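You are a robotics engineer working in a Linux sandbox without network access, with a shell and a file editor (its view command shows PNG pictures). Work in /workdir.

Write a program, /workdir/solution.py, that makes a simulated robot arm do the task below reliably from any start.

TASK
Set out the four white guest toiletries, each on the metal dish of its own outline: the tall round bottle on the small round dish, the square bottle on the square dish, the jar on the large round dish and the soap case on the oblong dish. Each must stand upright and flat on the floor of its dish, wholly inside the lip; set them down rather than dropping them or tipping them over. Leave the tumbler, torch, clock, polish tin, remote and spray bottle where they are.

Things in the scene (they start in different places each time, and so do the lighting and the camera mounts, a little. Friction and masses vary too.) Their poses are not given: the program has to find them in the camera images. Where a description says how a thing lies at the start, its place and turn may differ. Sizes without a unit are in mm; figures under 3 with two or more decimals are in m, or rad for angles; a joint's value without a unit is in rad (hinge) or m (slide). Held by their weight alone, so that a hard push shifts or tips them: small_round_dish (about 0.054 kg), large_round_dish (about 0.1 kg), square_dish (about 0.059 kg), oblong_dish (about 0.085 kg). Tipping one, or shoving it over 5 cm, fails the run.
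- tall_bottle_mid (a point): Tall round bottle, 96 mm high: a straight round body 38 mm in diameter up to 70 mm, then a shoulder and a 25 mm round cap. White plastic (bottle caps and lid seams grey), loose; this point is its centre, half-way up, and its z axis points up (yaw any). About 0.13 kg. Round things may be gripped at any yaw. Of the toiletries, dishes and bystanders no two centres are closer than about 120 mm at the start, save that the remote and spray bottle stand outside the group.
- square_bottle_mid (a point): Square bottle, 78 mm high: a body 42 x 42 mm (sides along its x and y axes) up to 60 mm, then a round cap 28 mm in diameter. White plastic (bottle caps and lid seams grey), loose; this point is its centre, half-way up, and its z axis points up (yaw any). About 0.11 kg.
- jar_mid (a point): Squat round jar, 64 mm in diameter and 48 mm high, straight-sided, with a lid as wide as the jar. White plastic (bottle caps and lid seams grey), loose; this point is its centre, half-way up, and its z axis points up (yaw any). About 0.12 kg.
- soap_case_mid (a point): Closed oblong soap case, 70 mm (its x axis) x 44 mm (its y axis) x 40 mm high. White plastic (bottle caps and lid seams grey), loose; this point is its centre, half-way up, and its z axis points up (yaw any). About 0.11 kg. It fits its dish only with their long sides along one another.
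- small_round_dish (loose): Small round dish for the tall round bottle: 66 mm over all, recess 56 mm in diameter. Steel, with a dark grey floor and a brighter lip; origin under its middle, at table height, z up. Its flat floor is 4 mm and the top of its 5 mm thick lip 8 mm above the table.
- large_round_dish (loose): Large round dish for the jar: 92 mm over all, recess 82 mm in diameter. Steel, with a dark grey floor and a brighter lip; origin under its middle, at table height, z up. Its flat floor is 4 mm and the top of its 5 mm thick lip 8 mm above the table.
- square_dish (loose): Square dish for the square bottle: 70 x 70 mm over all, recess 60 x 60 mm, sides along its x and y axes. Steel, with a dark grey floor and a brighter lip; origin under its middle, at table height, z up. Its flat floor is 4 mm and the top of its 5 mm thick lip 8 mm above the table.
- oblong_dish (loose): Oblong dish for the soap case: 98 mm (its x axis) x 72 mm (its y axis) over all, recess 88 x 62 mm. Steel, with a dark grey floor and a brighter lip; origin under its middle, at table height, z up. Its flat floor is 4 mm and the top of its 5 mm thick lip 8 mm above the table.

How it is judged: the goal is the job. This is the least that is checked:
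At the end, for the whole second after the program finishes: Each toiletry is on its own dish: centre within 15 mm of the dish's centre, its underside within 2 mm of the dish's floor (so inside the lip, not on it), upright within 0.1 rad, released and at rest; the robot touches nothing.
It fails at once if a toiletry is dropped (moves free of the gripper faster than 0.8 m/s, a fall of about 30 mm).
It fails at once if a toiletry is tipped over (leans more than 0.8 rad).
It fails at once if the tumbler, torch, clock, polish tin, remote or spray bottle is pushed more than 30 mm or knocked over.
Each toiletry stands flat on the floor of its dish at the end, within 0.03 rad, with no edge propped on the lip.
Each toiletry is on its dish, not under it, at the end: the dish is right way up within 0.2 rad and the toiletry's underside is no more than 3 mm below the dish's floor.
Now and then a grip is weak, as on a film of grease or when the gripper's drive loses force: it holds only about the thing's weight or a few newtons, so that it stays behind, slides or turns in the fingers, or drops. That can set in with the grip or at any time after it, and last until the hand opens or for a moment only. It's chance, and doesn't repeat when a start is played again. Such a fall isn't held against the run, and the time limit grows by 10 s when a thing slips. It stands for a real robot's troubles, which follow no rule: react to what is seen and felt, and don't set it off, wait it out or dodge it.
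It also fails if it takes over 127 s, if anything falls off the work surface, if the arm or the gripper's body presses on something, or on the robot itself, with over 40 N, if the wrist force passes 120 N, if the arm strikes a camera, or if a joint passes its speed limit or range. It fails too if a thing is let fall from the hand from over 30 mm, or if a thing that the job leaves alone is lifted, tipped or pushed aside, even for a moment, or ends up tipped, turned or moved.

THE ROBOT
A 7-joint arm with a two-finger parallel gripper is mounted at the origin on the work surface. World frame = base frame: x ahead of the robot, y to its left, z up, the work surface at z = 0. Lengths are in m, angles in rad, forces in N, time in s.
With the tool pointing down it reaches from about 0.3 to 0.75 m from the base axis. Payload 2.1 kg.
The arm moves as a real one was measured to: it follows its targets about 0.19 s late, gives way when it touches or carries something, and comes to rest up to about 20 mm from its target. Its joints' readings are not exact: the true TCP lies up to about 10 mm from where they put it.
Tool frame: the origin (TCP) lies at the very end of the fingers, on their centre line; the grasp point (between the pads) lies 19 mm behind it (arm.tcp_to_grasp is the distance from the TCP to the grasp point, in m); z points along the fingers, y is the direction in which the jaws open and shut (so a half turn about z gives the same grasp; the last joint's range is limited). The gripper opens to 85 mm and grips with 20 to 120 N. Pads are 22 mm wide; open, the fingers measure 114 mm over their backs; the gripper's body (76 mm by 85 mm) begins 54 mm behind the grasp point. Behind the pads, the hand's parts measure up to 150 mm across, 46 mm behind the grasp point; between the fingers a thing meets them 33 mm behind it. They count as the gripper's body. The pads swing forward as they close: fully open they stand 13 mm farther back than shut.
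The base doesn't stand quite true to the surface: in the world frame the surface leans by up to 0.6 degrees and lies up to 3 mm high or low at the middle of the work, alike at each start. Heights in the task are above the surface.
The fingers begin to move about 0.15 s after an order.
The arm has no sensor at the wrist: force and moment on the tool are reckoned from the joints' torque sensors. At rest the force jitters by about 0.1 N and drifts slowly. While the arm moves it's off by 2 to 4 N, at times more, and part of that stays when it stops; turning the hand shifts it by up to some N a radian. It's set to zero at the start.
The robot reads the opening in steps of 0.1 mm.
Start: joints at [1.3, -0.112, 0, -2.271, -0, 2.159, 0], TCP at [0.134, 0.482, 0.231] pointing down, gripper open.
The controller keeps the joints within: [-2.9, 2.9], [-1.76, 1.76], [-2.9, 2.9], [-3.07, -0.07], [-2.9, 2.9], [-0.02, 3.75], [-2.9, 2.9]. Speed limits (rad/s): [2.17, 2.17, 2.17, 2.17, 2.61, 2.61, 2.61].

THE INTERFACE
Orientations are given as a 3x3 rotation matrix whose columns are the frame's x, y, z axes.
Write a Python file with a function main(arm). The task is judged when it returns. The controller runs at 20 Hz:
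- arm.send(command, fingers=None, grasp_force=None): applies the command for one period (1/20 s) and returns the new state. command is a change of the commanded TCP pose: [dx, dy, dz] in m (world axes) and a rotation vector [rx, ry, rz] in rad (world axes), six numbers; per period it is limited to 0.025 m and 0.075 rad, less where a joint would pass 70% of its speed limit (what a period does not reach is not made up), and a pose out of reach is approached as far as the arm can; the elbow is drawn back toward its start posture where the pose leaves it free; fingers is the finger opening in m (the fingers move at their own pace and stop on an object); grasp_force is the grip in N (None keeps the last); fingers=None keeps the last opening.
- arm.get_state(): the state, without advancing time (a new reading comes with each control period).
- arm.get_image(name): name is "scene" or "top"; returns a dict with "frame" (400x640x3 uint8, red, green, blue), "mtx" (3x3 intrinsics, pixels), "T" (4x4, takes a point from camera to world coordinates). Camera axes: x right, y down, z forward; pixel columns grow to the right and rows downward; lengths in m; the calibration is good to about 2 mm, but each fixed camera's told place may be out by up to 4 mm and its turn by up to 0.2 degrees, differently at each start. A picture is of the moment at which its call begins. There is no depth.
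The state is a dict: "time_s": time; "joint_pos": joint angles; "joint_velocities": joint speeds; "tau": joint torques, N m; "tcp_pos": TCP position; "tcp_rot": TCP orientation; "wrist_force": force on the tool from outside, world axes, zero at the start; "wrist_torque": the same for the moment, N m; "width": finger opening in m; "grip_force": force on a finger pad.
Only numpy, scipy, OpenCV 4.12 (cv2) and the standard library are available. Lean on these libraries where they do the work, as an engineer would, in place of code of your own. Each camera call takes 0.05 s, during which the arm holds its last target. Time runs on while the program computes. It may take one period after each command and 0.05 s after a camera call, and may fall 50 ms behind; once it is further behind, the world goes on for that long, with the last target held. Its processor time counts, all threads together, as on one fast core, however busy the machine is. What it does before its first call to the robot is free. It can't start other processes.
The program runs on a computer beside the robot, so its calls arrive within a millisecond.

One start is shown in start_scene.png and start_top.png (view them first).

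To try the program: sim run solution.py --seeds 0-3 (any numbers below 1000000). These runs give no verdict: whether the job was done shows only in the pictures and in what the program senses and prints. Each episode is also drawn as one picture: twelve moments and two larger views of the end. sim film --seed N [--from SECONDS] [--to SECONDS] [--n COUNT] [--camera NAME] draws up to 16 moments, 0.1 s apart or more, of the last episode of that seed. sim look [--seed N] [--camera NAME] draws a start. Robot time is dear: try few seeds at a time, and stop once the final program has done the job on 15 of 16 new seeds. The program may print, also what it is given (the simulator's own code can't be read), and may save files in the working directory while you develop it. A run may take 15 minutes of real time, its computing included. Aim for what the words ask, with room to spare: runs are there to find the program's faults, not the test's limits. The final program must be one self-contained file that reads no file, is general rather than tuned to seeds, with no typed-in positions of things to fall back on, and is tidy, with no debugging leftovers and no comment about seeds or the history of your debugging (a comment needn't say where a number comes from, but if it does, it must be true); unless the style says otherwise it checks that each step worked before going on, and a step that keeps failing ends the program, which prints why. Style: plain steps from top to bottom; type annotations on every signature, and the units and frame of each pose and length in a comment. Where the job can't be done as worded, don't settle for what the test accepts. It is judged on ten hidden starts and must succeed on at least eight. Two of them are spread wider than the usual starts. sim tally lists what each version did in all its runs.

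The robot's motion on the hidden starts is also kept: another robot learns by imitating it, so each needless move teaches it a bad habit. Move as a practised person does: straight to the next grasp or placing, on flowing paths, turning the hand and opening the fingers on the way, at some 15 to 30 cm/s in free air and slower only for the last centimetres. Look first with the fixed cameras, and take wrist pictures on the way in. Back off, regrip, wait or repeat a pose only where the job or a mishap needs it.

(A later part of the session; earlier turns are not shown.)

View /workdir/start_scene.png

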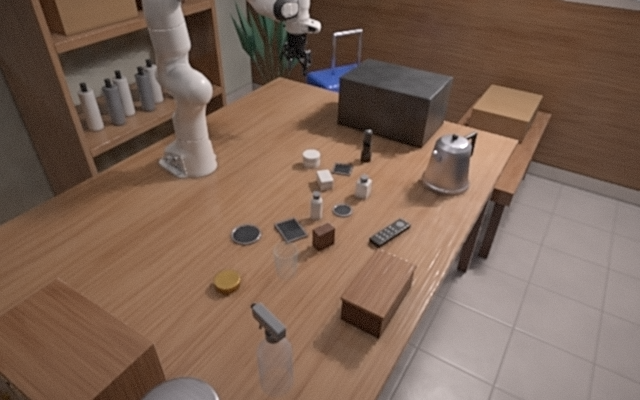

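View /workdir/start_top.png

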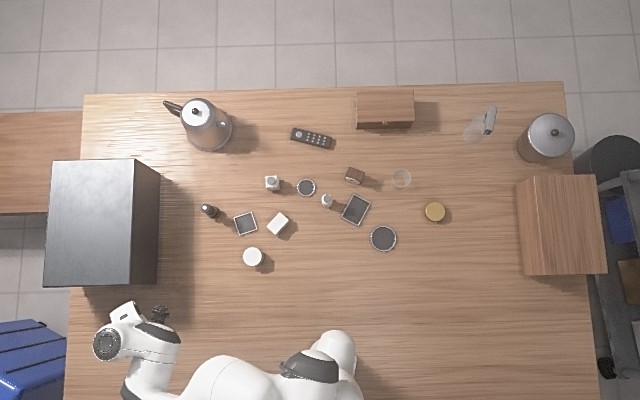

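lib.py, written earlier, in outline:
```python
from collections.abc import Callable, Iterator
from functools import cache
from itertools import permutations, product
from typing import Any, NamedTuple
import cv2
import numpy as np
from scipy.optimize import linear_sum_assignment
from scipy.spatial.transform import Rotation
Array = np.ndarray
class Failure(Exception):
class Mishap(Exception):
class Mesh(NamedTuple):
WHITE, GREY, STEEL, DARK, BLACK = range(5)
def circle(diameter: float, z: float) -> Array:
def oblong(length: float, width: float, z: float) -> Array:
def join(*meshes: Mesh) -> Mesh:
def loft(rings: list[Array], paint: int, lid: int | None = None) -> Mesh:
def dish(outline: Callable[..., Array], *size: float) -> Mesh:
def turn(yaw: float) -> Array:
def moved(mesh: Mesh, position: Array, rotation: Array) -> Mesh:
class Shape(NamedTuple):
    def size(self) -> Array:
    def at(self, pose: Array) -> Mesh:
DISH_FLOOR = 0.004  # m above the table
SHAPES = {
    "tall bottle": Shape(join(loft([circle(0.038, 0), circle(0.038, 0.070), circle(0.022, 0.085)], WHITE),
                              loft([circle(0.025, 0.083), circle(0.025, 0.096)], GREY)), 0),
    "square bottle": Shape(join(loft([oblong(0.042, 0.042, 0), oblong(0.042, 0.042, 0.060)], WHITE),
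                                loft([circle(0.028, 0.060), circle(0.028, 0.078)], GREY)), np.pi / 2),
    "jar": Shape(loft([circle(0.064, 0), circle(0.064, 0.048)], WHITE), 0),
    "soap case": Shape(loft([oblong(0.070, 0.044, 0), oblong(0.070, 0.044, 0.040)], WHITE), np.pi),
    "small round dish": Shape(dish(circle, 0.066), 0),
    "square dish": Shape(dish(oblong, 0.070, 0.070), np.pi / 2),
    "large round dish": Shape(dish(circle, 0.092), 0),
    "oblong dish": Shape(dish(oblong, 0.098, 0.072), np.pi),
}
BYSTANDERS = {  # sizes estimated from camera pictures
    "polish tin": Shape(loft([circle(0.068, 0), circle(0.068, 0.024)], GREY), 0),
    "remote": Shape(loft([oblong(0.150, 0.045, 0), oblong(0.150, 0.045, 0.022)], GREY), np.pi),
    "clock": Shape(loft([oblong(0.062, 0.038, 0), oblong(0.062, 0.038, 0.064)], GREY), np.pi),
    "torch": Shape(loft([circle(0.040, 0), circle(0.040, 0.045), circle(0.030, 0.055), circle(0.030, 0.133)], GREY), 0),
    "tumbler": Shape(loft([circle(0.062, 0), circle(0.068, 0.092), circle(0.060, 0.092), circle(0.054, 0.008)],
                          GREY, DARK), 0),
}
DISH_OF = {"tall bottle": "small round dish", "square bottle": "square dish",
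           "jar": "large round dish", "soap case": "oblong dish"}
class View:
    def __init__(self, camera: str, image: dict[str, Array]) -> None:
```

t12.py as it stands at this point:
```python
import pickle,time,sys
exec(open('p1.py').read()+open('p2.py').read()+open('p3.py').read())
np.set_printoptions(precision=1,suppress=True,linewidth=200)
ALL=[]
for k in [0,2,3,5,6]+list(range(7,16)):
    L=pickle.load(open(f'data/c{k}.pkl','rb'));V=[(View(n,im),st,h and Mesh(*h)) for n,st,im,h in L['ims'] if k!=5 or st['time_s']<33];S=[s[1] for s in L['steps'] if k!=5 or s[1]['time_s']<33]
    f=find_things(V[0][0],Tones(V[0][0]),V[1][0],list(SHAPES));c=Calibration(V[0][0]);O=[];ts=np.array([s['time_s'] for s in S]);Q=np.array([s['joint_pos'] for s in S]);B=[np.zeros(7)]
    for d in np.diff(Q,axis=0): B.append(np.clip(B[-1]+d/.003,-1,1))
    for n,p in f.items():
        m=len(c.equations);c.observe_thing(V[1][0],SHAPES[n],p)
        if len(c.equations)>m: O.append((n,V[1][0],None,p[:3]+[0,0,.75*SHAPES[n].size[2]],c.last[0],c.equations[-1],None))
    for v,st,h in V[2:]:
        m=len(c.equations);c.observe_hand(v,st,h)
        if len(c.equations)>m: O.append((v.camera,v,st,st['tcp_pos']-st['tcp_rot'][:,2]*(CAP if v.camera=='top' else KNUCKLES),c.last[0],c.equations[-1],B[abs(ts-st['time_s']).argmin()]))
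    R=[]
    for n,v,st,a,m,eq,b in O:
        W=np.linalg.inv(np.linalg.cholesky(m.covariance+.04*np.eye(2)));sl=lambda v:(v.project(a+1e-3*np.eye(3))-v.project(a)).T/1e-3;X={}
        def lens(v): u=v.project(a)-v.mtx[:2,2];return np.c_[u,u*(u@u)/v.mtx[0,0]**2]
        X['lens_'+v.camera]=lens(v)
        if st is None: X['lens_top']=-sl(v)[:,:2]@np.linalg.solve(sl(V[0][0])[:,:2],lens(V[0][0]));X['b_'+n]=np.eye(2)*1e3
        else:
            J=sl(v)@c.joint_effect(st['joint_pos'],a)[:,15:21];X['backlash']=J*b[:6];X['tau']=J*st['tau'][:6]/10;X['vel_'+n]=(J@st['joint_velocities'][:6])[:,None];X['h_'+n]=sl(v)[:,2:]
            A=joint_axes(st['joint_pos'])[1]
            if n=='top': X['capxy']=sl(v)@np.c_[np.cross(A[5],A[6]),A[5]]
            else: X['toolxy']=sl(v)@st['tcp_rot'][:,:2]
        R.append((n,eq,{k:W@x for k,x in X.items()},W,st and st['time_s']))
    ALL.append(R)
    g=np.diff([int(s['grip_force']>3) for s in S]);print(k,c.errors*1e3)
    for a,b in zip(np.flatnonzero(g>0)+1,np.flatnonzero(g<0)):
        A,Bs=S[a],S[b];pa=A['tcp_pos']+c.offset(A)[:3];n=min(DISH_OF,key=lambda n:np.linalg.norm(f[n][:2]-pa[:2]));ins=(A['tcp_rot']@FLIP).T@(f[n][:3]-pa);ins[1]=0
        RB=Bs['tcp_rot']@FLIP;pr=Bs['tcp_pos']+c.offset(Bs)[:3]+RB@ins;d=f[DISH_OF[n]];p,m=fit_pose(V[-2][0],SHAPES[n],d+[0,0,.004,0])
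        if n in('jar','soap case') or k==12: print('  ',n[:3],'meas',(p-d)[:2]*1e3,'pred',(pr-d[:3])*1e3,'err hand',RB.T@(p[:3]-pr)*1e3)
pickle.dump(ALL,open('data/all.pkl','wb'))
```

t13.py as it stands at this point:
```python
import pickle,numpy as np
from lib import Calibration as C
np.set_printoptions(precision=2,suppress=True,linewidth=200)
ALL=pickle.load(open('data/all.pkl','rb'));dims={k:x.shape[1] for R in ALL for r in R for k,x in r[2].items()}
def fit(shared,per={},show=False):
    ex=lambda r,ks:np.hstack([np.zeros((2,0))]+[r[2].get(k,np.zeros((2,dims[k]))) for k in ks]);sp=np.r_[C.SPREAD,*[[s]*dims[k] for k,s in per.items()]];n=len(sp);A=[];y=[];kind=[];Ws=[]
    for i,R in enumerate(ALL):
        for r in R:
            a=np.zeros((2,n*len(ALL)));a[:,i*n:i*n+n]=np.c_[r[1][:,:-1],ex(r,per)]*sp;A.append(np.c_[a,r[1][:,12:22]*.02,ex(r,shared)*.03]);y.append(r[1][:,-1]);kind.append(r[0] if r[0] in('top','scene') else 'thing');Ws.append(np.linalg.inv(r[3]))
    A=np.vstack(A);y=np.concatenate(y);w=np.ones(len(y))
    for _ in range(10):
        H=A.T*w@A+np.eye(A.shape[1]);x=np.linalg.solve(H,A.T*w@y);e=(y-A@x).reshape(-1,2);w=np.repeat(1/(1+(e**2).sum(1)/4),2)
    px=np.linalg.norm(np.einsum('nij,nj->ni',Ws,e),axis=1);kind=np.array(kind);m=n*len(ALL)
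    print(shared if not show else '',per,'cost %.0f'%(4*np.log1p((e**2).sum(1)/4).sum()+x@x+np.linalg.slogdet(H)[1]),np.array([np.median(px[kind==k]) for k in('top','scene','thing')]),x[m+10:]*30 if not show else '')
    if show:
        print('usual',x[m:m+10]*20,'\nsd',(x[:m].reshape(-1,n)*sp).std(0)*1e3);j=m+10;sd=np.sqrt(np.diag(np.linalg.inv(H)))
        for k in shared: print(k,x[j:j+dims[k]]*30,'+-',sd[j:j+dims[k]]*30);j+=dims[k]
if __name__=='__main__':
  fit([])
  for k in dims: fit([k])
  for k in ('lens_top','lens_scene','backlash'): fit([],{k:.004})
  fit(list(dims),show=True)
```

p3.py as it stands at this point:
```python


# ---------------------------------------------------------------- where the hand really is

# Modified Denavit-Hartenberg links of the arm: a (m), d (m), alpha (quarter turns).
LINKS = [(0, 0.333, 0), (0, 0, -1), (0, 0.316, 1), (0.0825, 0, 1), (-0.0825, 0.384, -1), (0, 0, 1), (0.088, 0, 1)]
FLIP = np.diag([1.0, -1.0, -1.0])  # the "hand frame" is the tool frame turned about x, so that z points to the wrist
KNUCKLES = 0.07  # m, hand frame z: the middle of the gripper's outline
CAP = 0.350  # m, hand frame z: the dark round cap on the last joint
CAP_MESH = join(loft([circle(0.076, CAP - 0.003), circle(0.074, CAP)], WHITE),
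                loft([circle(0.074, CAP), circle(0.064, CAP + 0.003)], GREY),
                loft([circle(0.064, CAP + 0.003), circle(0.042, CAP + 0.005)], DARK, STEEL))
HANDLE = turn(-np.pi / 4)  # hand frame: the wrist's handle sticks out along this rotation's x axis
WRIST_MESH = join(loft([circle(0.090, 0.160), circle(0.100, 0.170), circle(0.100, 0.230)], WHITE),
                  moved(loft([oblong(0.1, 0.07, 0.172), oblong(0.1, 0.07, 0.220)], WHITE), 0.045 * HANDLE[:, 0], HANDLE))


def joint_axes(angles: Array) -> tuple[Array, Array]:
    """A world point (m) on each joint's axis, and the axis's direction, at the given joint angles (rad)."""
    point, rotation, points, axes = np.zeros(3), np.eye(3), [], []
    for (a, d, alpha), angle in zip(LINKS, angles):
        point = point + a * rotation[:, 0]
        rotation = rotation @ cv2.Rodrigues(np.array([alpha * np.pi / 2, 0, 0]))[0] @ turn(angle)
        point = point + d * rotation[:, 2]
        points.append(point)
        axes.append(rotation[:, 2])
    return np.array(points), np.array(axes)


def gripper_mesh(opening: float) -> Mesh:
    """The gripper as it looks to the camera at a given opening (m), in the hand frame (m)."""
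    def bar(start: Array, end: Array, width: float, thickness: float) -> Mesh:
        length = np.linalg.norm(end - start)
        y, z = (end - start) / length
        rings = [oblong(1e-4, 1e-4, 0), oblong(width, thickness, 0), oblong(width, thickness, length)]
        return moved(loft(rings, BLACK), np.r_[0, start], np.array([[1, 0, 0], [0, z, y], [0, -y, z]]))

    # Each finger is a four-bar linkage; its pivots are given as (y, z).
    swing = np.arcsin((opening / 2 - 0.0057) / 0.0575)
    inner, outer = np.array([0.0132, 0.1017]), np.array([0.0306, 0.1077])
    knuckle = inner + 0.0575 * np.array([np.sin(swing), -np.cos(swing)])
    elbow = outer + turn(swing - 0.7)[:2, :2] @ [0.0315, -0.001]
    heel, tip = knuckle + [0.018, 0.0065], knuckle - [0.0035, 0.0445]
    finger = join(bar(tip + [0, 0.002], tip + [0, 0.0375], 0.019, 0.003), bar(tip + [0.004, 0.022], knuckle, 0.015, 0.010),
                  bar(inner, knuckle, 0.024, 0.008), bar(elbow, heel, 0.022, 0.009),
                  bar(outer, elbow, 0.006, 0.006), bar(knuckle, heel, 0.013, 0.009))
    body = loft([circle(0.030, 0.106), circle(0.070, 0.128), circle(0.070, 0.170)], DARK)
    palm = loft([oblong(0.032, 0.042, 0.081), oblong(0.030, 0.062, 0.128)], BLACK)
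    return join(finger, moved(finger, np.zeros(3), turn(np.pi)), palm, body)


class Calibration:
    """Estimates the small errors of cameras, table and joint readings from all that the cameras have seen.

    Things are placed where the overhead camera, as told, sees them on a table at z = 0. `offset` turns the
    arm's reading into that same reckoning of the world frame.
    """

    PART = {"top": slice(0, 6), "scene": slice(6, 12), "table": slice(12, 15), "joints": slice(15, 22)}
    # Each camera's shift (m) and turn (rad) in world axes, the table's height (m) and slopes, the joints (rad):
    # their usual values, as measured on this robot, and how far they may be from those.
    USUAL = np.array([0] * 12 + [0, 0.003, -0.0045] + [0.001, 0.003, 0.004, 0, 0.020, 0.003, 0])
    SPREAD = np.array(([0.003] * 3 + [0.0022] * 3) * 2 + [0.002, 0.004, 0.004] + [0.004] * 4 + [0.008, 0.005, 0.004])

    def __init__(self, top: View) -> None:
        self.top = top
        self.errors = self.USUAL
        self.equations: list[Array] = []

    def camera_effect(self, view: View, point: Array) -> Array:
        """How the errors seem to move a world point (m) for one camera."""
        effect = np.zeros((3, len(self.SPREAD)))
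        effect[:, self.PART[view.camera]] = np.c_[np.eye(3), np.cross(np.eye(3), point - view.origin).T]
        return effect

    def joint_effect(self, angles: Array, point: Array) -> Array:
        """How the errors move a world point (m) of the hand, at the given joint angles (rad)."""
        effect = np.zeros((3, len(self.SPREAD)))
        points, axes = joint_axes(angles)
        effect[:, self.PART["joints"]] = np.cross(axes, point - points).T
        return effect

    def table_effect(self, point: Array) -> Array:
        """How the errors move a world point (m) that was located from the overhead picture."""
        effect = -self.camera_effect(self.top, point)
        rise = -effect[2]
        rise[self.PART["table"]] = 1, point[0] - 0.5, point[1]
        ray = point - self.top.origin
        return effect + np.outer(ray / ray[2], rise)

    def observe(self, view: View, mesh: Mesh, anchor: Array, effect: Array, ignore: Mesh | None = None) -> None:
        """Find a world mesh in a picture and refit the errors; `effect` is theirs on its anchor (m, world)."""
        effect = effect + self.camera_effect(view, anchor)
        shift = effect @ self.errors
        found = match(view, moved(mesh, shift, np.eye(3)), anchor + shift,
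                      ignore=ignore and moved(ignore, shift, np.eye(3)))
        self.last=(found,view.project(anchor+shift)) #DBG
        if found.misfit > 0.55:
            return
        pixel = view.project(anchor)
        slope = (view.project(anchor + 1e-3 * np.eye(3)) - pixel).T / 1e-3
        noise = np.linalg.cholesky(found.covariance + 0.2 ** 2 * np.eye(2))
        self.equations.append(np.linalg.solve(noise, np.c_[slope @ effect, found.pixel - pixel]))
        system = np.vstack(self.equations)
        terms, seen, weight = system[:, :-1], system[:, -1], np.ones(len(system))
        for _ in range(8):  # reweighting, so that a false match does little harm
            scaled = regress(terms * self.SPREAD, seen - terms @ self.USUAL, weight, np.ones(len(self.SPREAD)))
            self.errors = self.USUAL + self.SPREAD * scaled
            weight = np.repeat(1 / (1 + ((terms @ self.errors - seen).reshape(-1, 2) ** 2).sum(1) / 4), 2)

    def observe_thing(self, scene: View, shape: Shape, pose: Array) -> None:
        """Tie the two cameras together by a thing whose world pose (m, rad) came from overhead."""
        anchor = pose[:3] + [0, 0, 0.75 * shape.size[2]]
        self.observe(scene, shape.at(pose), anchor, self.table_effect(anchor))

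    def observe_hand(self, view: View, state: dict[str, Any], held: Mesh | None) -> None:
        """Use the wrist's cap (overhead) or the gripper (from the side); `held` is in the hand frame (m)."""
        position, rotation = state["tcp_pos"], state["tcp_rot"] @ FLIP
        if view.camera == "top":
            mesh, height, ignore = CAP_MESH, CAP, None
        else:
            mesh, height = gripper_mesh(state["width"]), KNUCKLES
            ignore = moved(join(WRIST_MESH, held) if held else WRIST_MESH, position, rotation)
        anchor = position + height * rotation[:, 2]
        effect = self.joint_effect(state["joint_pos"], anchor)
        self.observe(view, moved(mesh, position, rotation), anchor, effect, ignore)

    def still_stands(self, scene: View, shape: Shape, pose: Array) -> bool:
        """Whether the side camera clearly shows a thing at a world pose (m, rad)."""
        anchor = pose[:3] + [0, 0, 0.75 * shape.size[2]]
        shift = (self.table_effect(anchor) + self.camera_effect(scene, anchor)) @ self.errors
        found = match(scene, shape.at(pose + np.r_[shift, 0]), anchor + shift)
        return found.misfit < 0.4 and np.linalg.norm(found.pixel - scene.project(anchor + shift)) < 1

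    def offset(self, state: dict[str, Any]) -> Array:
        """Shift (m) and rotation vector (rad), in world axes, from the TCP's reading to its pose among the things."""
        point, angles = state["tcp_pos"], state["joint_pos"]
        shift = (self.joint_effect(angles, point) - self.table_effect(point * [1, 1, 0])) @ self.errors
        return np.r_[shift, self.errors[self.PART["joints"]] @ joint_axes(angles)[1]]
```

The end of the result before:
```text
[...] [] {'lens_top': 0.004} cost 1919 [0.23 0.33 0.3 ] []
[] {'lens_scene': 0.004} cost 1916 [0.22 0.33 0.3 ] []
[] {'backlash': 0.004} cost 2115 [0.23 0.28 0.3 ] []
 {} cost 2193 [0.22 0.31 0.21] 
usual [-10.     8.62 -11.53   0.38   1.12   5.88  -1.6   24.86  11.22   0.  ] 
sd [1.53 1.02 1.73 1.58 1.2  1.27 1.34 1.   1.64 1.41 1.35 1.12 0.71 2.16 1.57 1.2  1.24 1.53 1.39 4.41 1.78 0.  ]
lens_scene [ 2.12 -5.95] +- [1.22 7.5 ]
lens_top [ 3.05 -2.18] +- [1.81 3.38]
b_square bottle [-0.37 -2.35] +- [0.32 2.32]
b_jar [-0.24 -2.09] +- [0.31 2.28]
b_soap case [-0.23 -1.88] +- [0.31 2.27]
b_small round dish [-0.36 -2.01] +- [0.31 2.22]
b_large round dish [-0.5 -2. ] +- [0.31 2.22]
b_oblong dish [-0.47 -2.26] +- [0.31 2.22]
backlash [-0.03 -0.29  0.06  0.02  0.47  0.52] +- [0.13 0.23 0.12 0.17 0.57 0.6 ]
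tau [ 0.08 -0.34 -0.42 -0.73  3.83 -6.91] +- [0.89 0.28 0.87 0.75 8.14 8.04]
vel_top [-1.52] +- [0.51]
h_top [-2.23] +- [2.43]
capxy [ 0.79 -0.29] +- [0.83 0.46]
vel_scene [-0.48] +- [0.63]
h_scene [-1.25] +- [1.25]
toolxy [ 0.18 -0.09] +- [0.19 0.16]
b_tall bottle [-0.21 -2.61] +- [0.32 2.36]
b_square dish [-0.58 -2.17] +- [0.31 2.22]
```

```bash
cd /workdir; cat > t14.py <<'E'
from lib import *
import pickle
np.set_printoptions(precision=1,suppress=True,linewidth=200)
R=[]
for k,n in((0,'soap case'),(8,'soap case'),(12,'soap case'),(12,'square bottle'),(8,'jar')):
    L=pickle.load(open(f'data/c{k}.pkl','rb'));V=[(View(c,im),st,h and Mesh(*h)) for c,st,im,h in L['ims']];f=find_things(V[0][0],Tones(V[0][0]),V[1][0],list(SHAPES));c=Calibration(V[0][0])
    for m,p in f.items(): c.observe_thing(V[1][0],SHAPES[m],p)
    for v,st,h in V[2:]: c.observe_hand(v,st,h)
    d=DISH_OF[n];e=fit_pose(V[-2][0],SHAPES[n],f[d]+[0,0,.004,0])[0];r=[]
    for v,m,p in((V[0][0],n,f[n]),(V[1][0],n,f[n]),(V[0][0],d,f[d]),(V[-2][0],d,f[d]),(V[-2][0],n,e),(V[-1][0],n,e)):
        sh=(c.table_effect(p[:3])+c.camera_effect(v,p[:3]))@c.errors;u=v.project(p[:3]+sh+[0,0,.02]).round();z=cv2.resize(cv2.getRectSubPix(v.rgb.astype(np.uint8),(33,33),u.tolist()),None,fx=9,fy=9,interpolation=cv2.INTER_CUBIC)
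        for q in v.project(SHAPES[m].at(p).quads[:-1,2:]+sh): cv2.polylines(z,[np.int32((q-u+16.5)*9)],0,(255,0,0))
        r.append(z)
    R.append(np.hstack(r))
    if k==12:
        S=L['steps'];g=np.flatnonzero(np.diff([int(s[1]['grip_force']>3) for s in S]))
        for i in (g[2:4] if n=='soap case' else g[6:8]):
            print(n)
            for s in S[i-6:i+5]: print('%.2f'%s[1]['time_s'],(s[1]['tcp_pos']-S[i][1]['tcp_pos'])*1e3,s[3][:3]*1e3,(c.offset(s[1])[:3]*1e3),s[4][3:]*1e3,round(s[1]['grip_force']),s[1]['wrist_force'])
cv2.imwrite('z.png',np.vstack(R)[...,::-1])
E
python3 t14.py
```

View /workdir/z.png

```text
soap case
10.17 [-0.6 -0.1 -0.3] [1.4 1.3 2.4] [1.6 1.9 0.9] [ 3.  -4.5 -4.5] 0 [-2.1  0.8  1.2]
10.22 [-0.4 -0.1 -0.2] [1.4 1.3 2.4] [1.6 1.9 0.9] [ 2.9 -4.3 -4.5] 0 [-2.   1.   1.1]
10.27 [-0.2 -0.  -0.1] [1.4 1.3 2.4] [1.6 1.9 0.9] [ 2.8 -4.  -4.5] 0 [-1.8  1.1  1. ]
10.32 [-0.  0. -0.] [1.4 1.3 2.4] [1.6 1.9 0.9] [ 2.7 -3.6 -4.5] 0 [-1.8  1.2  1. ]
10.42 [-0.  0. -0.] [1.4 1.3 2.4] [1.6 2.  0.9] [ 2.5 -3.4 -4.4] 0 [-2.   1.4  1. ]
10.52 [-0.  0. -0.] [1.4 1.3 2.4] [1.6 2.  0.9] [ 2.3 -3.4 -4.3] 0 [-2.   1.4  0.8]
10.57 [0. 0. 0.] [1.4 1.3 2.4] [1.6 2.  0.9] [ 2.2 -3.4 -4.2] 0 [-0.5  1.3  1.6]
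10.62 [ 0.3 -0.1  0.1] [1.4 1.3 2.4] [1.6 2.  0.9] [ 2.2 -3.3 -4.2] 4 [-3.2  2.2  6.9]
10.67 [1.3 0.  1.1] [1.4 1.3 2.4] [1.6 2.  0.9] [ 2.2 -2.9 -4. ] 53 [-1.6  0.8  1. ]
10.72 [1.4 0.1 1. ] [1.4 1.3 2.4] [1.6 2.  0.9] [ 2.1 -0.4 -4. ] 53 [-1.9  0.9 -0.5]
10.77 [1.  0.1 0.6] [1.4 1.3 2.4] [1.6 2.  0.9] [ 2.1 -0.8 -4.2] 53 [-1.9  0.9  0.2]
soap case
14.02 [-1.7 -0.4 -0. ] [1.  3.5 1.3] [ 1.3  4.4 -0.1] [ -5.    4.3 -21.7] 53 [2.9 0.9 3.9]
14.07 [-1.  -0.3  0. ] [1.  3.5 1.3] [ 1.3  4.4 -0.1] [ -5.3   6.1 -20.9] 53 [2.6 0.8 3.2]
14.12 [-0.7 -0.2 -0. ] [1.  3.4 1.3] [ 1.3  4.4 -0.1] [ -5.7   7.2 -20. ] 53 [3.  0.7 3.6]
14.17 [-0.7 -0.1 -0.1] [1.  3.4 1.3] [ 1.3  4.4 -0.1] [ -6.1   7.8 -19. ] 53 [1.7 0.9 7. ]
14.22 [-0.5 -0.1 -0.1] [1.  3.4 1.3] [ 1.3  4.4 -0.1] [ -6.5   7.8 -18.3] 53 [1.7 1.  7.2]
14.27 [-0.2 -0.  -0.1] [1.  3.4 1.3] [ 1.3  4.4 -0.1] [ -6.9   8.5 -17.4] 53 [1.6 1.1 6.6]
14.37 [0. 0. 0.] [1.  3.4 1.3] [ 1.3  4.4 -0. ] [ -7.6   9.8 -16. ] 53 [1.8 1.6 3.7]
14.47 [-0.7  0.2 -1.3] [1.  3.4 1.3] [ 1.3  4.4 -0. ] [ -8.2   9.1 -15.6] 0 [2.5 1.3 0.7]
14.52 [-1.4  0.3 -2.5] [1.  3.4 1.3] [ 1.3  4.4 -0. ] [ -8.5   7.4 -15.7] 0 [2.6 1.  0.7]
14.57 [-1.7  0.4 -3.1] [1.  3.4 1.3] [ 1.3  4.4 -0. ] [ -8.7   5.3 -15.8] 0 [2.7 1.1 0.5]
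14.62 [-1.4  0.5 -2.9] [1.  3.4 1.2] [ 1.3  4.4 -0. ] [ -8.7   4.3 -15.8] 0 [ 2.6  1.2 -0.1]
square bottle
22.87 [-0.8  0.5 -0.7] [ 5.8  2.  -4.1] [ 6.   1.8 -3.9] [-0.1 -2.8  9.8] 0 [0.7 1.6 0.2]
22.92 [-0.4  0.2 -0.3] [ 5.8  2.  -4.1] [ 6.   1.8 -3.9] [ 0.5 -2.1  9.6] 0 [0.6 1.7 0.7]
22.97 [-0.2 -0.  -0.1] [ 5.8  2.  -4.1] [ 6.   1.8 -3.9] [ 1.  -1.4  9.4] 0 [0.3 1.9 0.4]
23.02 [-0. -0.  0.] [ 5.8  2.  -4.1] [ 6.   1.8 -3.9] [ 1.4 -0.8  9.2] 0 [0.4 2.2 0.3]
23.12 [ 0.  0. -0.] [ 5.8  2.  -4.1] [ 6.   1.8 -3.9] [ 1.4 -0.6  8.7] 0 [0.2 2.2 0.3]
23.22 [ 0.  0. -0.] [ 5.8  2.  -4.1] [ 6.   1.8 -3.9] [ 1.4 -0.6  8.5] 0 [0.3 2.2 0.1]
23.27 [0. 0. 0.] [ 5.8  2.  -4.1] [ 6.   1.8 -3.9] [ 1.4 -0.6  8.5] 0 [0.2 2.1 0. ]
23.32 [-0.  -0.1  0. ] [ 5.8  2.  -4.1] [ 6.   1.8 -3.9] [ 1.4 -0.6  8.6] 4 [0.7 3.1 4.8]
23.37 [ 0.8 -0.9  1.2] [ 5.8  2.  -4.1] [ 6.   1.8 -3.9] [ 1.5 -0.6  8.6] 53 [1.4 0.1 0. ]
23.42 [ 0.9 -1.   1.2] [ 5.8  2.  -4.1] [ 6.1  1.8 -3.9] [3.2 1.2 8.4] 53 [-0.1  1.8 -0.8]
23.47 [ 0.7 -0.8  0.6] [ 5.8  2.  -4.1] [ 6.   1.8 -3.9] [3.4 1.4 8.2] 53 [ 0.5  0.9 -0.8]
square bottle
27.77 [-3.2 -1.3  1.5] [-3.2  2.6  5.4] [-3.2  2.8  5.4] [  0.6   4.5 -13.4] 53 [ 0.9  1.  -0.1]
27.82 [-2.5 -1.8  0.3] [-3.2  2.6  5.4] [-3.2  2.8  5.4] [  1.3   5.6 -12.7] 53 [1.3 1.  0.5]
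27.87 [-1.3 -1.5  0. ] [-3.2  2.6  5.4] [-3.2  2.8  5.4] [  1.6   6.5 -11.5] 53 [1.4 1.1 0.9]
27.92 [-0.6 -1.3 -0.1] [-3.1  2.6  5.4] [-3.2  2.8  5.4] [  0.2   9.  -10.7] 54 [-0.7  0.1  6.1]
27.97 [-0.3 -0.9 -0.1] [-3.1  2.6  5.4] [-3.2  2.8  5.4] [ -0.1  11.  -10.7] 54 [0.2 0.4 6.1]
28.02 [-0.1 -0.6 -0. ] [-3.1  2.6  5.4] [-3.2  2.8  5.4] [  0.3  12.7 -11.6] 54 [-0.2 -0.2  7.4]
28.12 [0. 0. 0.] [-3.1  2.6  5.4] [-3.2  2.7  5.3] [  1.   14.4 -11.3] 54 [ 0.3 -0.5  6.9]
28.22 [-0.4 -0.6 -1.3] [-3.1  2.6  5.4] [-3.2  2.7  5.3] [ 1.5 13.3 -7.4] 0 [1.4 1.2 1.1]
28.27 [-0.6 -1.  -2.2] [-3.1  2.6  5.4] [-3.2  2.7  5.3] [ 2.6 12.2 -6. ] 0 [1.9 1.2 0.7]
28.32 [-0.8 -1.2 -2.7] [-3.1  2.6  5.4] [-3.2  2.7  5.3] [ 3.8 11.  -5. ] 0 [1.7 1.1 0.8]
28.37 [-1.  -1.  -2.7] [-3.1  2.5  5.5] [-3.2  2.7  5.3] [ 4.2 10.1 -3.4] 0 [1.6 1.4 0.8]
```

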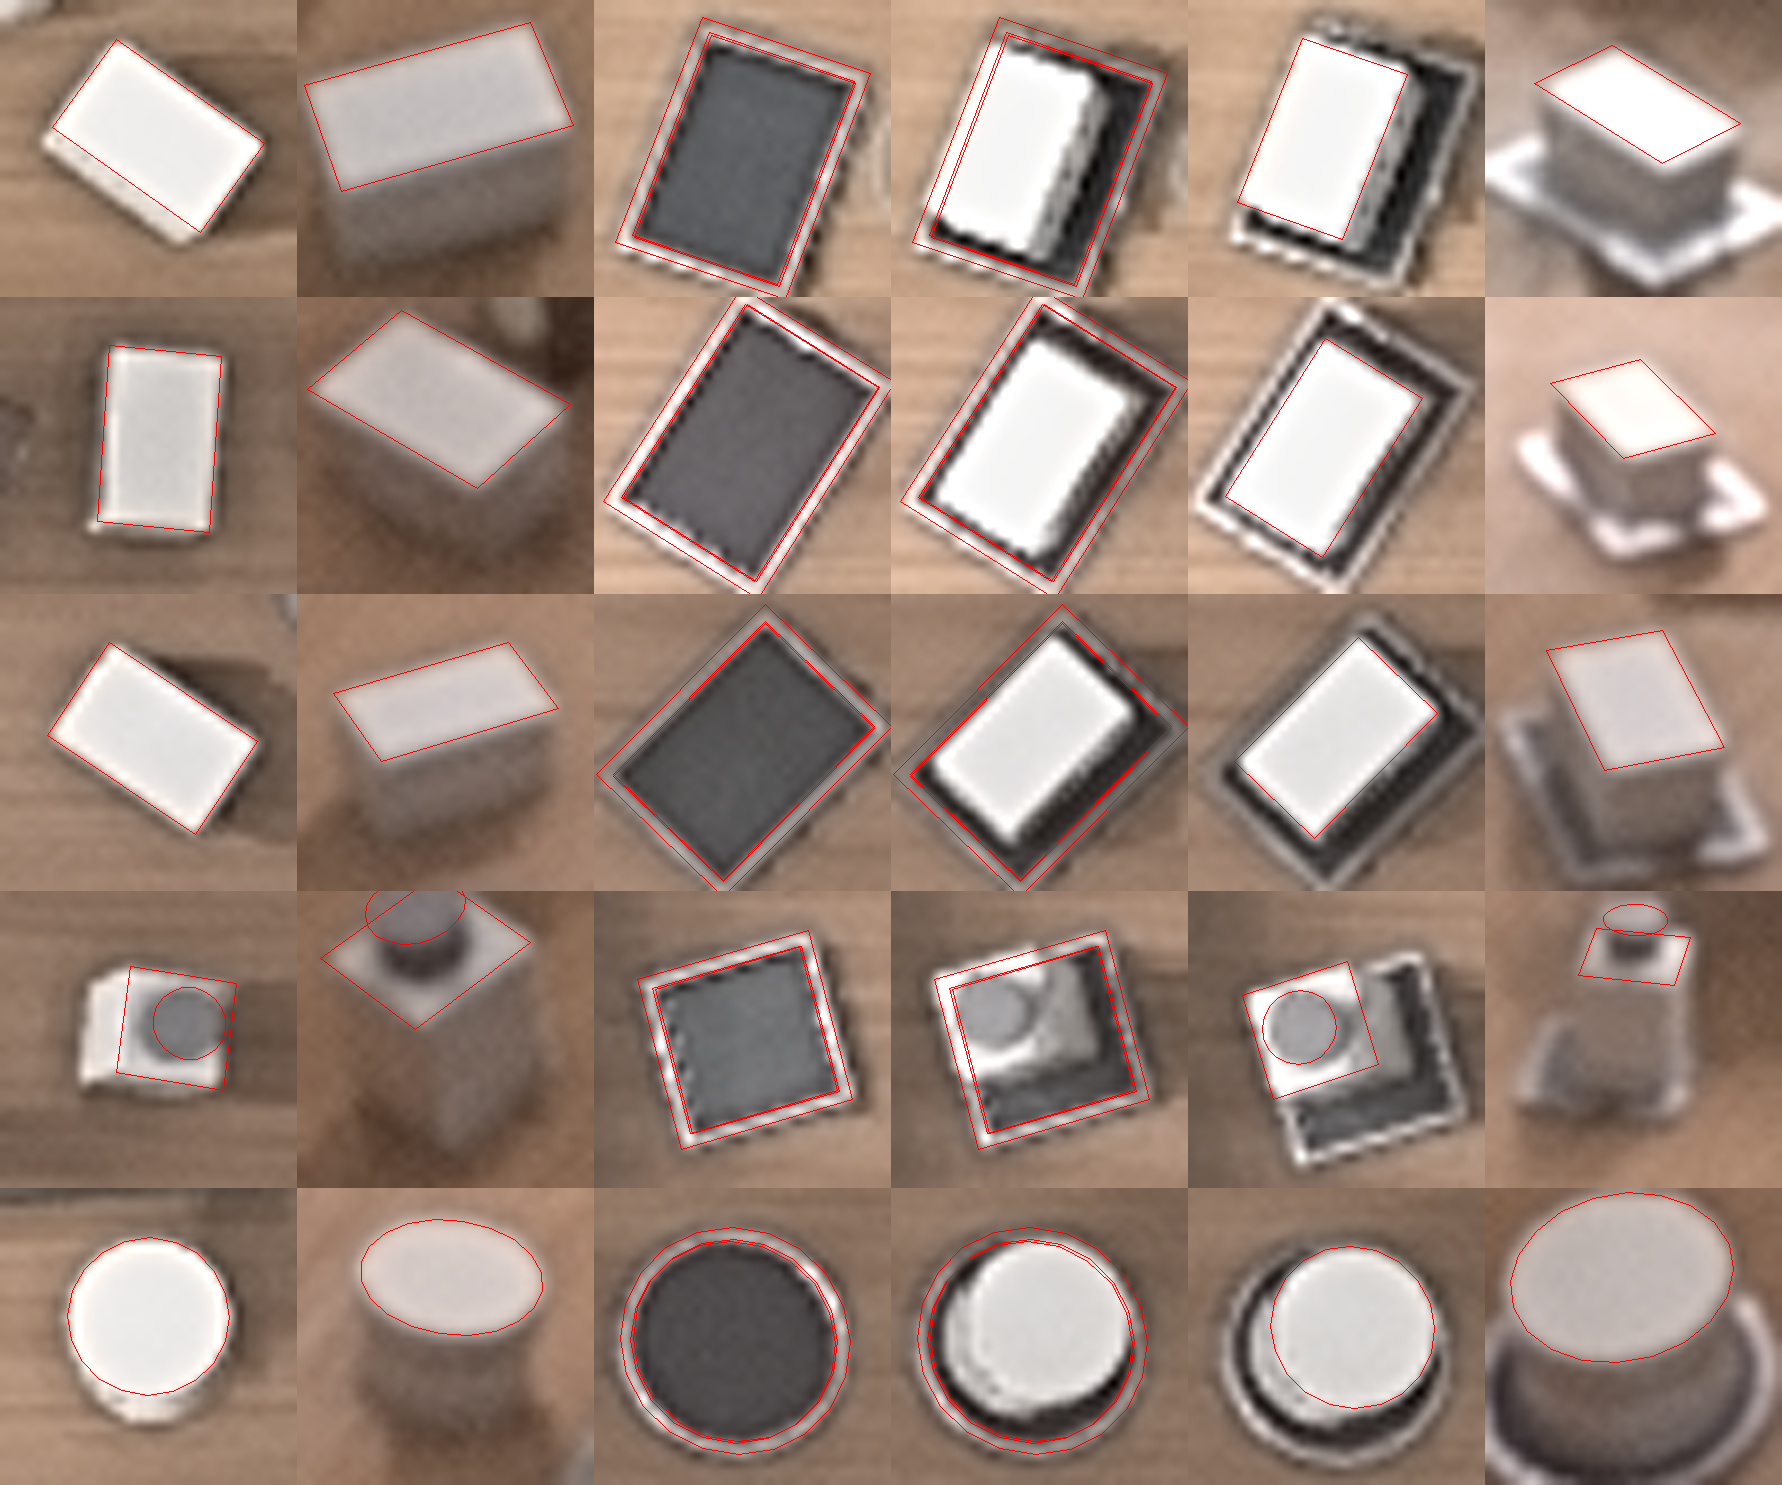

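```bash
cd /workdir; python3 - <<'E'
s=open('t12.py').read()
s=s.replace("        if n in('jar','soap case') or k==12: print(","""        E=lambda st:c.joint_effect(st['joint_pos'],st['tcp_pos'])-c.table_effect(st['tcp_pos']*[1,1,0]);RA=A['tcp_rot']@FLIP;M=np.diag([1,0,1.])
        H=RB.T@E(Bs)-M@RA.T@E(A);e=RB.T@(p[:3]-pr);W=np.diag([1,1,1] if n in('jar','soap case') else [0,0,1])/.001
        Jt=lambda st:c.joint_effect(st['joint_pos'],st['tcp_pos'])[:,15:21]*st['tau'][:6]/10
        X={'tau':W@(RB.T@Jt(Bs)-M@RA.T@Jt(A)),'e2e':W@RB.T}
        eq=W@np.c_[H,e+H@c.errors]
        for nm,P in(('xy',np.eye(3)[:2]),('z',np.array([[0,0,1.],[0,0,0]]))):
            if nm=='z' or W[0,0]: R.append((nm,P@eq,{a:P@x for a,x in X.items()},np.eye(2),0))
        if 0: print(""").replace(";print(k,c.errors*1e3)","")
open('t12.py','w').write(s)
E
cat > t13.py <<'E'
import pickle,numpy as np
from lib import Calibration as C
np.set_printoptions(precision=2,suppress=True,linewidth=220)
ALL=pickle.load(open('data/all.pkl','rb'));dims={k:x.shape[1] for R in ALL for r in R for k,x in r[2].items()}
def solve(A,y,w0):
    w=w0
    for _ in range(10): x=np.linalg.solve(A.T*w@A+np.eye(A.shape[1]),A.T*w@y);e=(y-A@x);w=w0*np.repeat(1/(1+((e**2*w0).reshape(-1,2)).sum(1)/4),2)
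    return x,e
def fit(shared,sp=C.SPREAD,wt={},tag=''):
    ex=lambda r,ks:np.hstack([np.zeros((2,0))]+[r[2].get(k,np.zeros((2,dims[k]))) for k in ks]);n=22;A=[];y=[];kind=[];run=[]
    for i,R in enumerate(ALL):
        for r in R:
            a=np.zeros((2,n*len(ALL)));a[:,i*n:i*n+n]=r[1][:,:-1]*sp;A.append(np.c_[a,r[1][:,12:22]*.01,ex(r,shared)*.004]);y.append(r[1][:,-1]);kind+=[r[0]]*2;run+=[i]*2
    A=np.vstack(A);y=np.concatenate(y);kind=np.array(kind);run=np.array(run);m=n*len(ALL);w=np.array([wt.get(k,1.) for k in kind]);E=np.zeros(len(y));ee=np.isin(kind,['xy','z'])
    for f in range(4):
        x,_=solve(A,y,w*~(ee&(run%4==f)));_,e=solve(A[:,:m],y-A[:,m:]@x[m:],w*~ee);E[run%4==f]=e[run%4==f]
    x,e=solve(A,y,w);xy=E[kind=='xy'].reshape(-1,2)
    print(tag,shared,wt,'rms',np.sqrt((xy**2).mean(0)),'max',abs(xy).max().round(1),'z',E[kind=='z'][::2].std().round(2),'usual',x[m:m+9]*10,x[m+10:]*4)
fit([])
for k in (['e2e'],['h_top','h_scene'],['capxy'],['tau'],['lens_top','lens_scene'],['e2e','h_top','h_scene','capxy','tau','lens_top','lens_scene']): fit(k)
for js,ts in((.002,.5),(.001,.25),(.0003,.1)):
    sp=C.SPREAD.copy();sp[15:]=js;sp[12:15]*=ts;sp[:12]*=.75
    fit([],sp,tag=js);fit(['e2e','h_top','h_scene','capxy'],sp,tag=js);fit(['e2e','h_top','h_scene','capxy','tau','lens_top','lens_scene'],sp,tag=js)
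for wt in({'scene':.3},{'top':.3},{'top':.3,'scene':.3},{'thing':.3}): fit([],wt=wt)
E
python3 t12.py; python3 t13.py
```

```text
 [] {} rms [2.42 1.33] max 5.6 z 1.46 usual [ 0.09  5.58 -6.65 -0.74  2.79  7.06 -0.73 24.13  4.62] []
 ['e2e'] {} rms [2.41 1.11] max 6.5 z 1.47 usual [-0.09  5.35 -6.72 -0.27  2.79  6.57 -0.78 23.57  4.93] [-0.07  0.96  0.32]
 ['h_top', 'h_scene'] {} rms [2.39 1.38] max 5.6 z 1.49 usual [-0.62  5.77 -6.78 -0.61  2.68  6.97 -1.04 23.95  6.07] [ 0.95 -0.7 ]
 ['capxy'] {} rms [2.46 1.35] max 5.8 z 1.46 usual [ 0.14  5.65 -6.68 -0.64  2.4   7.14 -1.68 23.4   6.87] [0.6  0.16]
 ['tau'] {} rms [2.45 1.35] max 5.9 z 1.48 usual [ 0.11  5.33 -6.67 -0.72  2.45  7.04  0.27 24.33  4.92] [-1.25 -0.07  0.73 -0.58  0.35 -0.86]
 ['lens_top', 'lens_scene'] {} rms [2.2  1.23] max 5.1 z 1.46 usual [-0.11  5.3  -6.58 -0.83  2.93  7.3  -1.72 24.3   5.5 ] [ 2.19 -1.86  2.03 -1.68]
 ['e2e', 'h_top', 'h_scene', 'capxy', 'tau', 'lens_top', 'lens_scene'] {} rms [2.19 1.17] max 5.5 z 1.51 usual [-1.62  5.04 -6.67 -0.2   2.76  6.94 -0.03 23.05  7.24] [-0.18  0.82  0.33 -1.53 -1.43  0.31  0.23 -1.08  0.05  0.16 -1.26  0.81 -0.65  2.93 -1.34  2.82 -1.49]
0.002 [] {} rms [2.26 1.3 ] max 5.4 z 1.23 usual [ 0.03  5.57 -6.67 -0.37  2.97  6.69 -0.56 25.24  4.71] []
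0.002 ['e2e', 'h_top', 'h_scene', 'capxy'] {} rms [2.25 1.17] max 5.8 z 1.27 usual [-1.02  5.57 -6.9   0.19  2.65  6.1  -1.3  24.61  7.29] [-0.03  1.09  0.29  0.83 -0.91  0.18 -0.05]
0.002 ['e2e', 'h_top', 'h_scene', 'capxy', 'tau', 'lens_top', 'lens_scene'] {} rms [2.04 1.15] max 4.8 z 1.26 usual [-1.39  4.96 -6.69  0.14  2.67  6.56 -0.08 24.3   7.39] [-0.09  0.9   0.3  -1.5  -1.13  0.34  0.2  -0.91  0.01 -0.14 -1.3   0.34 -0.54  2.89 -1.2   2.76 -2.56]
0.001 [] {} rms [2.15 1.28] max 5.4 z 1.16 usual [-0.02  5.66 -6.64 -0.28  3.04  6.58 -0.56 25.32  4.69] []
0.001 ['e2e', 'h_top', 'h_scene', 'capxy'] {} rms [2.13 1.16] max 5.2 z 1.18 usual [-1.08  5.64 -6.86  0.32  2.76  5.96 -1.24 24.66  7.2 ] [ 0.01  1.12  0.27  0.94 -0.9   0.12 -0.05]
0.001 ['e2e', 'h_top', 'h_scene', 'capxy', 'tau', 'lens_top', 'lens_scene'] {} rms [1.95 1.15] max 4.6 z 1.18 usual [-1.41  5.03 -6.67  0.27  2.65  6.43 -0.09 24.36  7.56] [-0.05  0.91  0.28 -1.41 -1.11  0.35  0.19 -0.81  0.   -0.25 -1.32  0.21 -0.55  2.82 -1.07  2.72 -3.01]
0.0003 [] {} rms [2.06 1.24] max 5.3 z 1.15 usual [-0.03  5.74 -6.6  -0.24  3.08  6.54 -0.56 25.34  4.63] []
0.0003 ['e2e', 'h_top', 'h_scene', 'capxy'] {} rms [2.03 1.15] max 4.9 z 1.17 usual [-1.09  5.72 -6.8   0.38  2.81  5.9  -1.25 24.58  7.22] [ 0.02  1.12  0.25  1.02 -0.89  0.1  -0.04]
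0.0003 ['e2e', 'h_top', 'h_scene', 'capxy', 'tau', 'lens_top', 'lens_scene'] {} rms [1.87 1.14] max 4.5 z 1.17 usual [-1.39  5.11 -6.62  0.32  2.63  6.38 -0.09 24.33  7.71] [-0.05  0.91  0.26 -1.27 -1.07  0.36  0.19 -0.69 -0.01 -0.32 -1.35  0.2  -0.66  2.74 -1.09  2.7  -3.15]
 [] {'scene': 0.3} rms [2.38 1.32] max 5.5 z 1.38 usual [ 0.24  5.65 -6.54 -0.84  2.44  7.27 -0.91 24.23  3.99] []
 [] {'top': 0.3} rms [2.42 1.34] max 5.7 z 1.47 usual [ 0.03  5.48 -6.73 -0.42  3.45  6.64 -0.19 24.64  4.38] []
 [] {'top': 0.3, 'scene': 0.3} rms [2.4  1.33] max 5.6 z 1.39 usual [ 0.19  5.57 -6.61 -0.53  3.04  6.86 -0.4  24.67  3.79] []
 [] {'thing': 0.3} rms [2.42 1.33] max 5.6 z 1.46 usual [ 0.09  5.58 -6.65 -0.74  2.79  7.06 -0.73 24.13  4.62] []
```

```bash
cd /workdir; python3 - <<'E'
s=open('p3.py').read()
a=s.index("    PART = ");b=s.index("    def __init__(self, top")
s=s[:a]+'''    PART = {"top": slice(0, 7), "scene": slice(7, 14), "table": slice(14, 17), "joints": slice(17, 24)}
    # Each camera's shift (m) and turn (rad) in world axes and its zoom, the table's height (m) and slopes, the joints
    # (rad): their usual values, as measured on this robot with these cameras, and how far they may be from those.
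    USUAL = 1e-3 * np.array([0, 0, 0, 0, 0, 0, 2.5] * 2 + [0, 5.3, -6.6] + [-0.5, 3, 6.8, -1.2, 25, 5.3, 0])
    SPREAD = 1e-3 * np.array([2.5, 2.5, 2.5, 1.8, 1.8, 1.8, 2] * 2 + [1.5, 2, 2] + [2, 2, 2, 2, 3, 2, 2])

'''+s[b:]
s=s.replace('''        effect[:, self.PART[view.camera]] = np.c_[np.eye(3), np.cross(np.eye(3), point - view.origin).T]''','''        ray, axis = point - view.origin, view.rotation[:, 2]
        effect[:, self.PART[view.camera]] = np.c_[np.eye(3), np.cross(np.eye(3), ray).T, ray - axis * (axis @ ray)]''')
open('p3.py','w').write(s)
E
cat > t15.py <<'E'
import pickle,time,sys
exec(open('p1.py').read()+open('p2.py').read()+open('p3.py').read())
np.set_printoptions(precision=1,suppress=True,linewidth=200)
O=[]
for k in [0,2,3,5,6]+list(range(7,16)):
    L=pickle.load(open(f'data/c{k}.pkl','rb'));V=[(View(n,im),st,h and Mesh(*h)) for n,st,im,h in L['ims'] if k!=5 or st['time_s']<33];S=[s[1] for s in L['steps'] if k!=5 or s[1]['time_s']<33]
    f=find_things(V[0][0],Tones(V[0][0]),V[1][0],list(SHAPES));c=Calibration(V[0][0])
    for n,p in f.items(): c.observe_thing(V[1][0],SHAPES[n],p)
    for v,st,h in V[2:]: c.observe_hand(v,st,h)
    g=np.diff([int(s['grip_force']>3) for s in S])
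    for a,b in zip(np.flatnonzero(g>0)+1,np.flatnonzero(g<0)):
        A,Bs=S[a],S[b];pos=lambda A:A['tcp_pos']+c.offset(A)[:3];n=min(DISH_OF,key=lambda n:np.linalg.norm(f[n][:2]-pos(A)[:2]));rot=lambda A:Rotation.from_rotvec(c.offset(A)[3:]).as_matrix()@A['tcp_rot']@FLIP;ins=rot(A).T@(f[n][:3]-pos(A));ins[1]=0
        RB=rot(Bs);pr=pos(Bs)+RB@ins;d=f[DISH_OF[n]];p,m=fit_pose(V[-2][0],SHAPES[n],np.r_[pr[:2],.004,d[3]]);o=[(RB.T@(p[:3]-pr))[0]*1e3]
        for v,st,h in V:
            if v.camera=='scene' and A['time_s']+.3<st['time_s']<=Bs['time_s']:
                R=rot(st);P=st['tcp_pos'];P=P+(c.joint_effect(st['joint_pos'],P)+c.camera_effect(v,P))@c.errors;an=P+R@(ins+[0,0,.75*SHAPES[n].size[2]])
                m=match(v,moved(SHAPES[n].mesh,P+R@ins,R@rot(A).T@turn(f[n][3])),an,ignore=moved(gripper_mesh(st['width']),P,R))
                sl=(v.project(an+1e-3*R.T)-v.project(an)).T;Pr=np.diag([2.,1,1.5])**2;K=Pr@sl.T@np.linalg.inv(sl@Pr@sl.T+m.covariance+.06*np.eye(2));r=m.pixel-v.project(an)
                o+=[(K@r)[0],np.linalg.norm(r),m.misfit*10]
        O.append((n,k,np.array(o)))
for x in sorted(O,key=lambda x:x[:2]): print(*x)
J=np.array([o for n,k,o in O if n in('jar','soap case')]);print([np.sqrt(np.mean(x**2)) for x in(J[:,0],J[:,0]-J[:,1],J[:,0]-J[:,4])])
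E
python3 t15.py
```

```text
jar 0 [1.4 1.4 1.  4.1 0.2 0.4 4.8]
jar 2 [1.5 2.6 1.6 2.8 0.6 1.6 3.6]
jar 3 [3.1 1.5 1.2 4.  0.6 1.2 5.2]
jar 5 [ 0.7 -1.   0.6  1.7 -0.3  0.3  2. ]
jar 6 [-0.   0.9  0.4  3.5  1.5  0.9  4. ]
jar 7 [ 0.   0.5  0.2  2.2 -0.2  0.2  4.4]
jar 8 [2.7 1.6 1.6 2.8 3.1 1.7 4.4]
jar 9 [ 0.2 -1.   0.7  2.9 -1.7  1.1  4. ]
jar 10 [-1.4 -0.1  0.3  1.4 -0.9  1.1  6. ]
jar 11 [1.8 2.1 0.8 2.9 2.2 1.5 5.9]
jar 12 [0.6 2.5 1.2 2.5 2.6 1.2 3.4]
jar 13 [ 0.7  0.9  2.9  5.7 -3.2  2.9  5.1]
jar 14 [2.  0.8 0.3 3.2 0.9 0.6 3.5]
jar 15 [-0.3  0.3  0.5  2.9  1.6  0.9  5.5]
soap case 0 [-4.6 -2.1  1.   2.4 -1.3  0.7  4.1]
soap case 2 [1.6 2.6 1.3 3.3 2.  1.3 2.6]
soap case 3 [ 0.7 -2.1  1.1  2.9 -3.4  2.1  5. ]
soap case 5 [0.2 1.1 0.6 3.  1.9 1.3 4.2]
soap case 6 [-1.7 -0.6  0.8  2.6 -1.8  2.3  3.6]
soap case 7 [-2.6  0.6  0.4  2.8  2.8  2.1  4.6]
soap case 8 [-4.7 -1.5  1.4  2.1 -1.7  1.7  4.1]
soap case 9 [-3.6 -3.2  2.1  2.2 -4.4  3.5  5.4]
soap case 10 [-0.5 -0.8  0.5  2.3 -0.5  0.3  2.9]
soap case 11 [2.5 2.9 1.  1.7 3.8 1.9 4.9]
soap case 12 [-4.9 -2.7  1.9  5.4 -2.2  1.2  4. ]
soap case 13 [-2.3  0.2  1.5  5.6 -2.8  2.   4.4]
soap case 14 [-0.1  0.3  0.3  2.6  2.2  1.3  5.5]
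soap case 15 [3.1 0.9 0.5 1.5 0.6 0.3 3.7]
square bottle 0 [ 3.4  1.8  0.7  1.2 -0.3  2.2  3.3]
square bottle 2 [-1.1 -0.3  0.4  2.1  1.3  1.8  6.8]
square bottle 3 [ 4.4 -0.7  1.4  2.9 -2.8  1.5  3.4]
square bottle 5 [-1.   1.9  0.9  4.6  1.8  0.9  3.9]
square bottle 6 [-2.1 -0.3  0.4  1.5 -1.3  0.9  3.5]
square bottle 7 [ 1.8 -2.6  1.2  5.5  0.3  0.7  4. ]
square bottle 8 [-7.2  0.6  1.3  3.3 -2.3  3.4  6. ]
square bottle 9 [ 1.  -2.6  1.5  1.4 -0.1  0.7  3.2]
square bottle 10 [ 1.4 -2.6  1.8  2.8 -4.   2.1  3.8]
square bottle 11 [ 5.6  2.   2.1  3.  -0.6  2.1  4.4]
square bottle 12 [4.7 2.5 1.1 3.4 3.1 1.  2.6]
square bottle 13 [0.6 2.  1.  2.9 3.7 2.2 3.7]
square bottle 14 [-3.3  0.7  0.6  1.7 -1.7  1.8  2.5]
square bottle 15 [-0.4 -1.3  0.8  1.7 -2.1  1.4  2.2]
tall bottle 0 [-4.4 -0.8  0.3  1.4  2.7  2.6  4.5]
tall bottle 2 [5.1 0.  0.8 2.2 1.8 2.1 6.9]
tall bottle 3 [-3.5  0.5  1.1  3.6 -1.3  1.9  4.4]
tall bottle 5 [5.  1.  0.5 1.7 1.7 1.2 2.8]
tall bottle 6 [ 2.  -1.2  0.7  3.  -5.   3.6  5.1]
tall bottle 7 [2.8 1.6 0.7 1.6 4.2 4.9 6. ]
tall bottle 8 [ 1.7 -2.3  0.9  2.3 -2.9  2.2  4.6]
tall bottle 9 [ 2.9 -0.8  0.5  2.  -0.   0.5  1.9]
tall bottle 10 [ 3.  -0.7  1.1  3.7 -1.2  1.2  5.5]
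tall bottle 11 [ 2.2  0.9  0.9  2.8 -1.6  2.3  4.3]
tall bottle 12 [ 0.6 -0.3  0.6  3.1 -4.2  2.7  6. ]
tall bottle 13 [ 2.9  0.9  0.5  2.  -4.7  3.5  3.1]
tall bottle 14 [-4.5 -2.7  1.3  2.  -4.2  2.7  2.6]
tall bottle 15 [ 5.5  1.6  1.   4.7 -2.2  2.9  6.7]
[np.float64(2.2907516162890262), np.float64(1.6016938830356984), np.float64(2.1440534381161336)]
```

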